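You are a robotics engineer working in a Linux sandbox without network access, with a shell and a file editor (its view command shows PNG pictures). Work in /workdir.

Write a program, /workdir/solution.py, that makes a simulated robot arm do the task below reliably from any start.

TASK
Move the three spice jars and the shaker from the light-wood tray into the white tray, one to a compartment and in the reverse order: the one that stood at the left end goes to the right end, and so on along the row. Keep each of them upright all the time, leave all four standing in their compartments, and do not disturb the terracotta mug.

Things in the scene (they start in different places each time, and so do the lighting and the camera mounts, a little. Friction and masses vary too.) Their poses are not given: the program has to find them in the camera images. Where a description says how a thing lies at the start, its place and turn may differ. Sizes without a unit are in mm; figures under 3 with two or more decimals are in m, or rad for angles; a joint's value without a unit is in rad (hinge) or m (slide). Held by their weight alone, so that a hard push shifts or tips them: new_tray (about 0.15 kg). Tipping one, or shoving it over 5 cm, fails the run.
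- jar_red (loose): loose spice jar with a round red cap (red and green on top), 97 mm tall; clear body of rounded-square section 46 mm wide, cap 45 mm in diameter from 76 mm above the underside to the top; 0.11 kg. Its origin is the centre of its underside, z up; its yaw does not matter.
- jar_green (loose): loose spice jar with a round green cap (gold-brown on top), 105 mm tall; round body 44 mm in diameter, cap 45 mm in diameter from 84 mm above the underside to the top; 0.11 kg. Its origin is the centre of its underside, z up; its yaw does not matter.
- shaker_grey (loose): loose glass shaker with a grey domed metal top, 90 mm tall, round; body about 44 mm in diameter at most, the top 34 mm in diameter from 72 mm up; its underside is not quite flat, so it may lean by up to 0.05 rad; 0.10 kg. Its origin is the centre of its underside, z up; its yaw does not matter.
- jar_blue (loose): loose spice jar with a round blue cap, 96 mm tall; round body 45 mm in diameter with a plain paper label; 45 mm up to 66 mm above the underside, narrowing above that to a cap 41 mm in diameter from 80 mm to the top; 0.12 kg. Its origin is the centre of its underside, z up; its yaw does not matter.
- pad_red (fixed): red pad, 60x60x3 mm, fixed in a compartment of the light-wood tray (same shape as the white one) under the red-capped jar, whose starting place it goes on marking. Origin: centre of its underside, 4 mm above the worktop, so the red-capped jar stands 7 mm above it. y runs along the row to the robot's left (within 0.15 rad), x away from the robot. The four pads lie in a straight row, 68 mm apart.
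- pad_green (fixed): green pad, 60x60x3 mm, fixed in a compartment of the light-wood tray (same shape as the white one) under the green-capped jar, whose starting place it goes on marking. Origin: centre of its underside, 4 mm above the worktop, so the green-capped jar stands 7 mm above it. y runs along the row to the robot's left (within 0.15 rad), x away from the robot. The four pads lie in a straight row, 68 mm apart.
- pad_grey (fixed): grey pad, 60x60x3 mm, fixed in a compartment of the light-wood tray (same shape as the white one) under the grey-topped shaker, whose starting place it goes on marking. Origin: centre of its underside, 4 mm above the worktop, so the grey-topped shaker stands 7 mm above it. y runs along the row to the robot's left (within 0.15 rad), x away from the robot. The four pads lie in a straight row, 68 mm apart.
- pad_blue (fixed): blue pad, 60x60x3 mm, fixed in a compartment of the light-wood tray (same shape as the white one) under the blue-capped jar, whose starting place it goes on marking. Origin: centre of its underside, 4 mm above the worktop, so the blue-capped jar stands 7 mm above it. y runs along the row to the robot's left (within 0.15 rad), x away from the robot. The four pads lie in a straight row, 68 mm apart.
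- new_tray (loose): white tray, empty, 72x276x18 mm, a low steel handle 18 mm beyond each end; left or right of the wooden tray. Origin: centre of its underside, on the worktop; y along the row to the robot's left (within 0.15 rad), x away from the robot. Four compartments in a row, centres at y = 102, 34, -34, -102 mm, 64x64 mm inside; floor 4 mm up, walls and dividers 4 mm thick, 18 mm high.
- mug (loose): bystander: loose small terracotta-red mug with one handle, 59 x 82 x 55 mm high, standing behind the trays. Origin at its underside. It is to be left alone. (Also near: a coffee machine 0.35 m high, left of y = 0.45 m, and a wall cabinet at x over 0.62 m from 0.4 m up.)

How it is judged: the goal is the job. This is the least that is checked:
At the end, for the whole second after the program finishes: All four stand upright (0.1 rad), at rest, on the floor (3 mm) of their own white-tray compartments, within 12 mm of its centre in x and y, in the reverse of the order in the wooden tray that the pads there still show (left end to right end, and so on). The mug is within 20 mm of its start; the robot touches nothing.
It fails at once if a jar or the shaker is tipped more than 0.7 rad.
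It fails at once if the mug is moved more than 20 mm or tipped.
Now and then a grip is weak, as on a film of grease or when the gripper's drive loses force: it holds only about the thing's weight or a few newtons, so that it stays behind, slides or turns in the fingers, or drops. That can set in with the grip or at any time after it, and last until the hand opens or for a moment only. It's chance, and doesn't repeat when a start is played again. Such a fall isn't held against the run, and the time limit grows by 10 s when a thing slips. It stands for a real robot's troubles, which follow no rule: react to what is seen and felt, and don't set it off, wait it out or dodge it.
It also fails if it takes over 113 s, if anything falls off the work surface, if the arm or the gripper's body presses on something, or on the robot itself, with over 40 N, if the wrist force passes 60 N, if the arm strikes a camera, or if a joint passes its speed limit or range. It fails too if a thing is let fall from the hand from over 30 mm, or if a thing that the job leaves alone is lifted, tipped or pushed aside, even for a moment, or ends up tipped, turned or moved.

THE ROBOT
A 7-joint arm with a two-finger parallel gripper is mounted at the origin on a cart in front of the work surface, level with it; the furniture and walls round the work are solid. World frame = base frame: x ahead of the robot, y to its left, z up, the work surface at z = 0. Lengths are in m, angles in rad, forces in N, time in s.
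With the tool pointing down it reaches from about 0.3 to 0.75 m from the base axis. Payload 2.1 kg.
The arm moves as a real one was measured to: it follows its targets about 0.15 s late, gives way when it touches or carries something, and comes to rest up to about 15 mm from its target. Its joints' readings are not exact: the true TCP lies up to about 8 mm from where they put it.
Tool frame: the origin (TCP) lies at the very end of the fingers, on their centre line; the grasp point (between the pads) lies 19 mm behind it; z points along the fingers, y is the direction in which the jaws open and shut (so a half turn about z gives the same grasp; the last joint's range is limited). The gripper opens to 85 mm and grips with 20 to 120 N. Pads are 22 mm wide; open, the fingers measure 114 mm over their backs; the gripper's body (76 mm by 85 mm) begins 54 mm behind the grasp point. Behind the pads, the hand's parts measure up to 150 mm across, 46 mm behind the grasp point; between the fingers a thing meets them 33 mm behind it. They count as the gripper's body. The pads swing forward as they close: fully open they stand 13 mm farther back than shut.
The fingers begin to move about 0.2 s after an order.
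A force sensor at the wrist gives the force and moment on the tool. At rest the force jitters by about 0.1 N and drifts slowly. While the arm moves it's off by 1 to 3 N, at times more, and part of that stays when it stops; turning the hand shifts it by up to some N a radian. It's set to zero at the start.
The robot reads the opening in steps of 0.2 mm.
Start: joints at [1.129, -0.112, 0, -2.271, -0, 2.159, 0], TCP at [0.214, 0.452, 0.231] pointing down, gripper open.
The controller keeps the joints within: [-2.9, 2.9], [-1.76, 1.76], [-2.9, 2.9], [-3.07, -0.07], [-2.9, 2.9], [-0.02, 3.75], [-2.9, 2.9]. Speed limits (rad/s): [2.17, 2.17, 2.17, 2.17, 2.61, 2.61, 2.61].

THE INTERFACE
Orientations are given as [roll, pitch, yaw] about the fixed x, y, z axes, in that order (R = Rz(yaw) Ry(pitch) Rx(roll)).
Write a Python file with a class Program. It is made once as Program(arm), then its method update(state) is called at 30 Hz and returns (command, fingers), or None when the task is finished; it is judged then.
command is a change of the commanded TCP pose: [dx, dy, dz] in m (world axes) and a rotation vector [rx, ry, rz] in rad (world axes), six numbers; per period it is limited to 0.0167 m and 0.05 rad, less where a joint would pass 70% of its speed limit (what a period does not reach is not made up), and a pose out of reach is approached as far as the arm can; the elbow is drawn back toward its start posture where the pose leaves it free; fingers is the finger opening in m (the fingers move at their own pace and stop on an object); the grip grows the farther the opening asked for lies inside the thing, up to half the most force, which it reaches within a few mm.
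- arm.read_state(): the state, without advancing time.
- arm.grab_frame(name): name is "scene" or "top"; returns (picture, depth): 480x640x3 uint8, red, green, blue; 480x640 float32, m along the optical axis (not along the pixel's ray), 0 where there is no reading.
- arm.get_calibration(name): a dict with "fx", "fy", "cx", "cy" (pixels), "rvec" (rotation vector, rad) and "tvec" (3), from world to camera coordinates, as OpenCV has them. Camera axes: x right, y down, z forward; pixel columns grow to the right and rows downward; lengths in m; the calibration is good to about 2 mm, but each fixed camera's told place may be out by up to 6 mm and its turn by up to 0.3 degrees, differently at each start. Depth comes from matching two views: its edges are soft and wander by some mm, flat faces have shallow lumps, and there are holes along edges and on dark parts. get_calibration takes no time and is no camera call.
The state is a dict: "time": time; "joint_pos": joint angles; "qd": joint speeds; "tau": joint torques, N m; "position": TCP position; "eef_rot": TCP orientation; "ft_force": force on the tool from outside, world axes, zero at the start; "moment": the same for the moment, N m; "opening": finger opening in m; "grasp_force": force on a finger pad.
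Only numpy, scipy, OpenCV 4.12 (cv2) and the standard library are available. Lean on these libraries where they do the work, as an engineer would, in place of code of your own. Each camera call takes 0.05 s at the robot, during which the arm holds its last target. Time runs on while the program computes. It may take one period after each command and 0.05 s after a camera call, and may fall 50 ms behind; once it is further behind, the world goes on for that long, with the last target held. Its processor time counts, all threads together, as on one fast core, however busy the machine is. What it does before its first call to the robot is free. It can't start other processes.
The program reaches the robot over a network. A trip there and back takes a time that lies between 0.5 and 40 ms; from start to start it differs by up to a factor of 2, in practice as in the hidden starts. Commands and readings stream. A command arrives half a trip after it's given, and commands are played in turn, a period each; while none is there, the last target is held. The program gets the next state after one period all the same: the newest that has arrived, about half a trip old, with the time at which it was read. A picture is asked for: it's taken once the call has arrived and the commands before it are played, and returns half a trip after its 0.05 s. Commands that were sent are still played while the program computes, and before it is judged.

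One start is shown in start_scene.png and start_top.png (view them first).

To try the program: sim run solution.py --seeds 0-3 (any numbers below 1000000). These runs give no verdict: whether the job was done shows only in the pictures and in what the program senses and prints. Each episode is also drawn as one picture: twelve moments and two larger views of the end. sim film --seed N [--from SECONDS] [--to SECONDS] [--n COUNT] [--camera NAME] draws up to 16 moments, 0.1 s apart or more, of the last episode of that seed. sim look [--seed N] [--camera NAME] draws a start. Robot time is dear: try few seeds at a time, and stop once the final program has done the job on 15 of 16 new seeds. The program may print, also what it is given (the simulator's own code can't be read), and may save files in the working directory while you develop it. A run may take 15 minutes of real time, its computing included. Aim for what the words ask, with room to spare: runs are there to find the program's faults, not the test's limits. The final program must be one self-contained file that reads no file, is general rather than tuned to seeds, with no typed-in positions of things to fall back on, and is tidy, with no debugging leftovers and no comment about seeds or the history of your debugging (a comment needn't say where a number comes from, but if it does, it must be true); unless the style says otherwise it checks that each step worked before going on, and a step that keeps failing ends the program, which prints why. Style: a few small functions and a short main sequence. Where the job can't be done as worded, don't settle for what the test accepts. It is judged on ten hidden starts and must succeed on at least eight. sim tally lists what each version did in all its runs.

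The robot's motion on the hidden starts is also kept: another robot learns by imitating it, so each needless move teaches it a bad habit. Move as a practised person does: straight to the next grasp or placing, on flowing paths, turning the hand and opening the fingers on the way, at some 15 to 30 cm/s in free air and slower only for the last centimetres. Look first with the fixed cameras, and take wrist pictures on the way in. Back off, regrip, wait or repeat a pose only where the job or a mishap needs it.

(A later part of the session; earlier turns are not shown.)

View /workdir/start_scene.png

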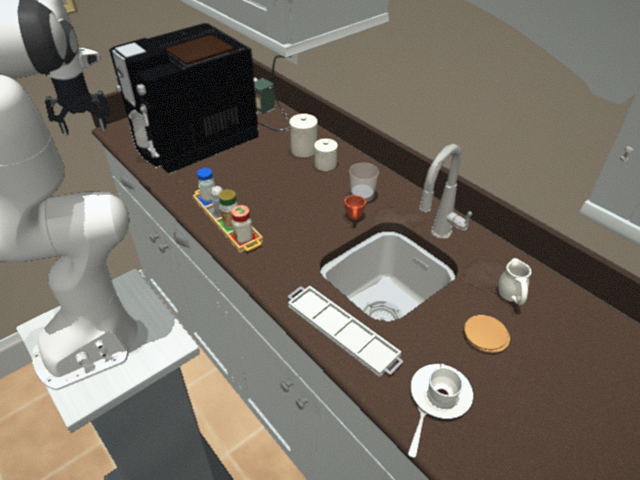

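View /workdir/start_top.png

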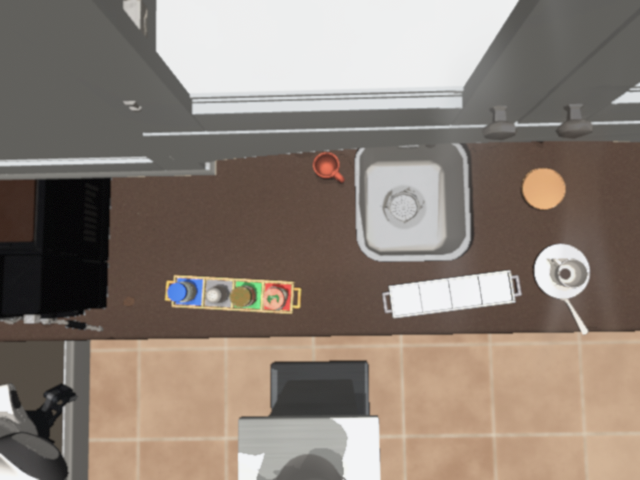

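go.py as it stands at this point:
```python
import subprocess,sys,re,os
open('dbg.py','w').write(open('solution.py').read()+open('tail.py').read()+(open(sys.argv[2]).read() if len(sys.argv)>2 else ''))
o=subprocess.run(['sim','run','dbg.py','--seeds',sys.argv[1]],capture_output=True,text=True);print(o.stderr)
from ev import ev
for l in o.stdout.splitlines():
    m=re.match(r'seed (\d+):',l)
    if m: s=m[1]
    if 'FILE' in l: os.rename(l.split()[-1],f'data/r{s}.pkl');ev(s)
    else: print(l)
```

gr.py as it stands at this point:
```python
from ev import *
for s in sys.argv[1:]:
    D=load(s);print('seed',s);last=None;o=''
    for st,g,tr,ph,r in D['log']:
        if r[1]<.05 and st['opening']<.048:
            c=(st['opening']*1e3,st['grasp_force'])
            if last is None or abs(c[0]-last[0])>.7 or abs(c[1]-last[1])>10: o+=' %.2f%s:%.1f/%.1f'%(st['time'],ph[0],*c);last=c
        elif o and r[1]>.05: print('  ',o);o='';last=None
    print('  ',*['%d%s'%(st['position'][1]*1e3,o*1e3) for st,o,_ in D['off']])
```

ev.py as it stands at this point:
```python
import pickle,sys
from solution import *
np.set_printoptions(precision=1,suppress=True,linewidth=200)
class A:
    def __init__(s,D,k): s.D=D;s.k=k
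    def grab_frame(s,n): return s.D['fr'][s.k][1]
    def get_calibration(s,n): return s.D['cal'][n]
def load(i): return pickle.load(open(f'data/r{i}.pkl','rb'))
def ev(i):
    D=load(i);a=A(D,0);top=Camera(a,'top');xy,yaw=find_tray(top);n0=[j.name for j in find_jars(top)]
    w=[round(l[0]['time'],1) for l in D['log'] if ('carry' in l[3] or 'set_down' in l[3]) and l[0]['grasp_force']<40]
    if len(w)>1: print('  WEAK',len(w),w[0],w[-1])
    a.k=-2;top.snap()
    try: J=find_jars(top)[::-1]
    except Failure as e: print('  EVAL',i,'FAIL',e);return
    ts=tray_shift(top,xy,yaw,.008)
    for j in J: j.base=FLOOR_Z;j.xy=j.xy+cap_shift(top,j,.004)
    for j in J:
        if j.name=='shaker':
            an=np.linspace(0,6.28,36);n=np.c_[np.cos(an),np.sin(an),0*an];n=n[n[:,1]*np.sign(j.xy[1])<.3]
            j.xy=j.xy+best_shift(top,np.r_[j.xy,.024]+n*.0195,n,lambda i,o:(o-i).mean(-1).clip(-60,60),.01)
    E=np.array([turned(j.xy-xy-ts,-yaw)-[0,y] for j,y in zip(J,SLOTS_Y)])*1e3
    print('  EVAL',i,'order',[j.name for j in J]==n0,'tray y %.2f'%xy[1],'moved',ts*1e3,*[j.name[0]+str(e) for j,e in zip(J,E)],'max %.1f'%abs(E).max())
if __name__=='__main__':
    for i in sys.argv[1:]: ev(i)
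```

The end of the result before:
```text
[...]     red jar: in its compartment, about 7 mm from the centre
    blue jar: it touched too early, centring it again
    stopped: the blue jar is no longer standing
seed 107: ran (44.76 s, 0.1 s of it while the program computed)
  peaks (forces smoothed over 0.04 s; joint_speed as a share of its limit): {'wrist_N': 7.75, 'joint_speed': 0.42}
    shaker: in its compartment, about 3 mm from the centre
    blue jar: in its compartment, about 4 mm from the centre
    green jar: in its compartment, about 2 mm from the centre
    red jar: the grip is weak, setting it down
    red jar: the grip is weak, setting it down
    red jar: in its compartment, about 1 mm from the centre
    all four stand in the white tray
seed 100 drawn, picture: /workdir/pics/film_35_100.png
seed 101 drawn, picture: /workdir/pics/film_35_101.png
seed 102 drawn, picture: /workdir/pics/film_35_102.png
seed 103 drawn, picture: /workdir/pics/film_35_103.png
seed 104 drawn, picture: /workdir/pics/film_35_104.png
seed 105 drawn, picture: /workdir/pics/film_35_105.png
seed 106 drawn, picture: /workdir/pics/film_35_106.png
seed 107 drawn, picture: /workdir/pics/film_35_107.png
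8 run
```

View /workdir/pics/film_35_106.png

```bash
cd /workdir; cat >> tail.py <<'E'
_lo=lower; _gg=Kitchen.grip_offset
def lower(h,f):
    r=yield from _lo(h,f); print('  touch',-h.error[:2]*1e3,round(r*1e3,1),h.state['time']); return r
def _g0(s,j):
    r=_gg(s,j); print('  inhand',r*1e3); return r
Kitchen.grip_offset=_g0
E
python3 go.py 106; python3 gr.py 106
cat > tr.py <<'E'
from ev import *
rows=[]
for s in sys.argv[1:]:
    D=load(s);a=A(D,0);top=Camera(a,'top');xy,yaw=find_tray(top);a.k=1;sc=Camera(a,'scene');r=[]
    for c,p in((top,xy),(sc,D['slots'].mean(0))):
        g=np.stack(np.meshgrid(np.arange(60,-60,-.5),np.arange(190,-190,-.5),indexing='ij'),-1)/1e3
        im=c.colours(np.dstack([p+turned(g,yaw),g[...,0]*0+RIM_Z]))[...,::-1].astype('u1').copy();cv2.rectangle(im,(104,48),(656,192),(0,0,255));r.append(im)
    rows.append(np.hstack(r))
cv2.imwrite('a.png',np.vstack(rows))
E
python3 tr.py 106 3 9 10 17
```

View /workdir/a.png

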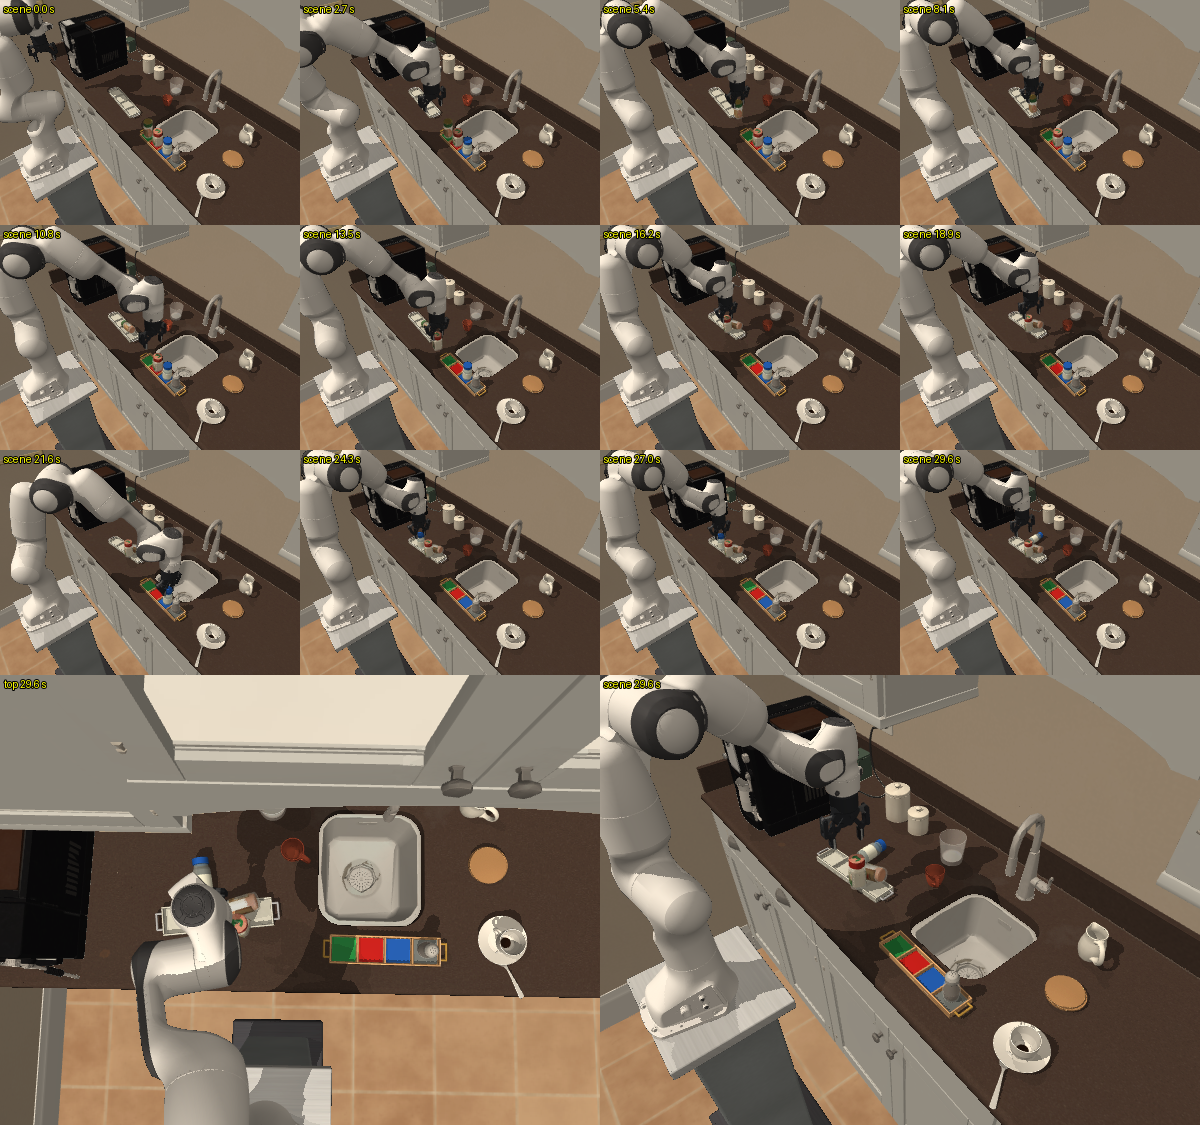

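```text

seed 106: ran (12.57 s, 0.16 s of it while the program computed)
  peaks (forces smoothed over 0.04 s; joint_speed as a share of its limit): {'wrist_N': 8.82, 'joint_speed': 0.4}
  printed:
      inhand [-3.  -0.2]
      touch [0.7 0.2] 10.9 6.8667
      inhand [-4.1 -0.5]
    green jar: it touched too early, centring it again
      touch [-0.7  0. ] 10.1 8.825
      inhand [-3.9 -1.2]
    stopped: the green jar is no longer standing
    END 9.8
  EVAL 106 FAIL only 3 of the four things are seen
seed 106 drawn, picture: /workdir/pics/film_36_106.png
1 run
seed 106
    4.15w:43.6/59.0
   -177[-2.5  0.9  3.5] 3[-2.4  4.8 -0.5] 2[-3.2  2.3 -0. ] 3[-2.5  1.6 -0. ]
```

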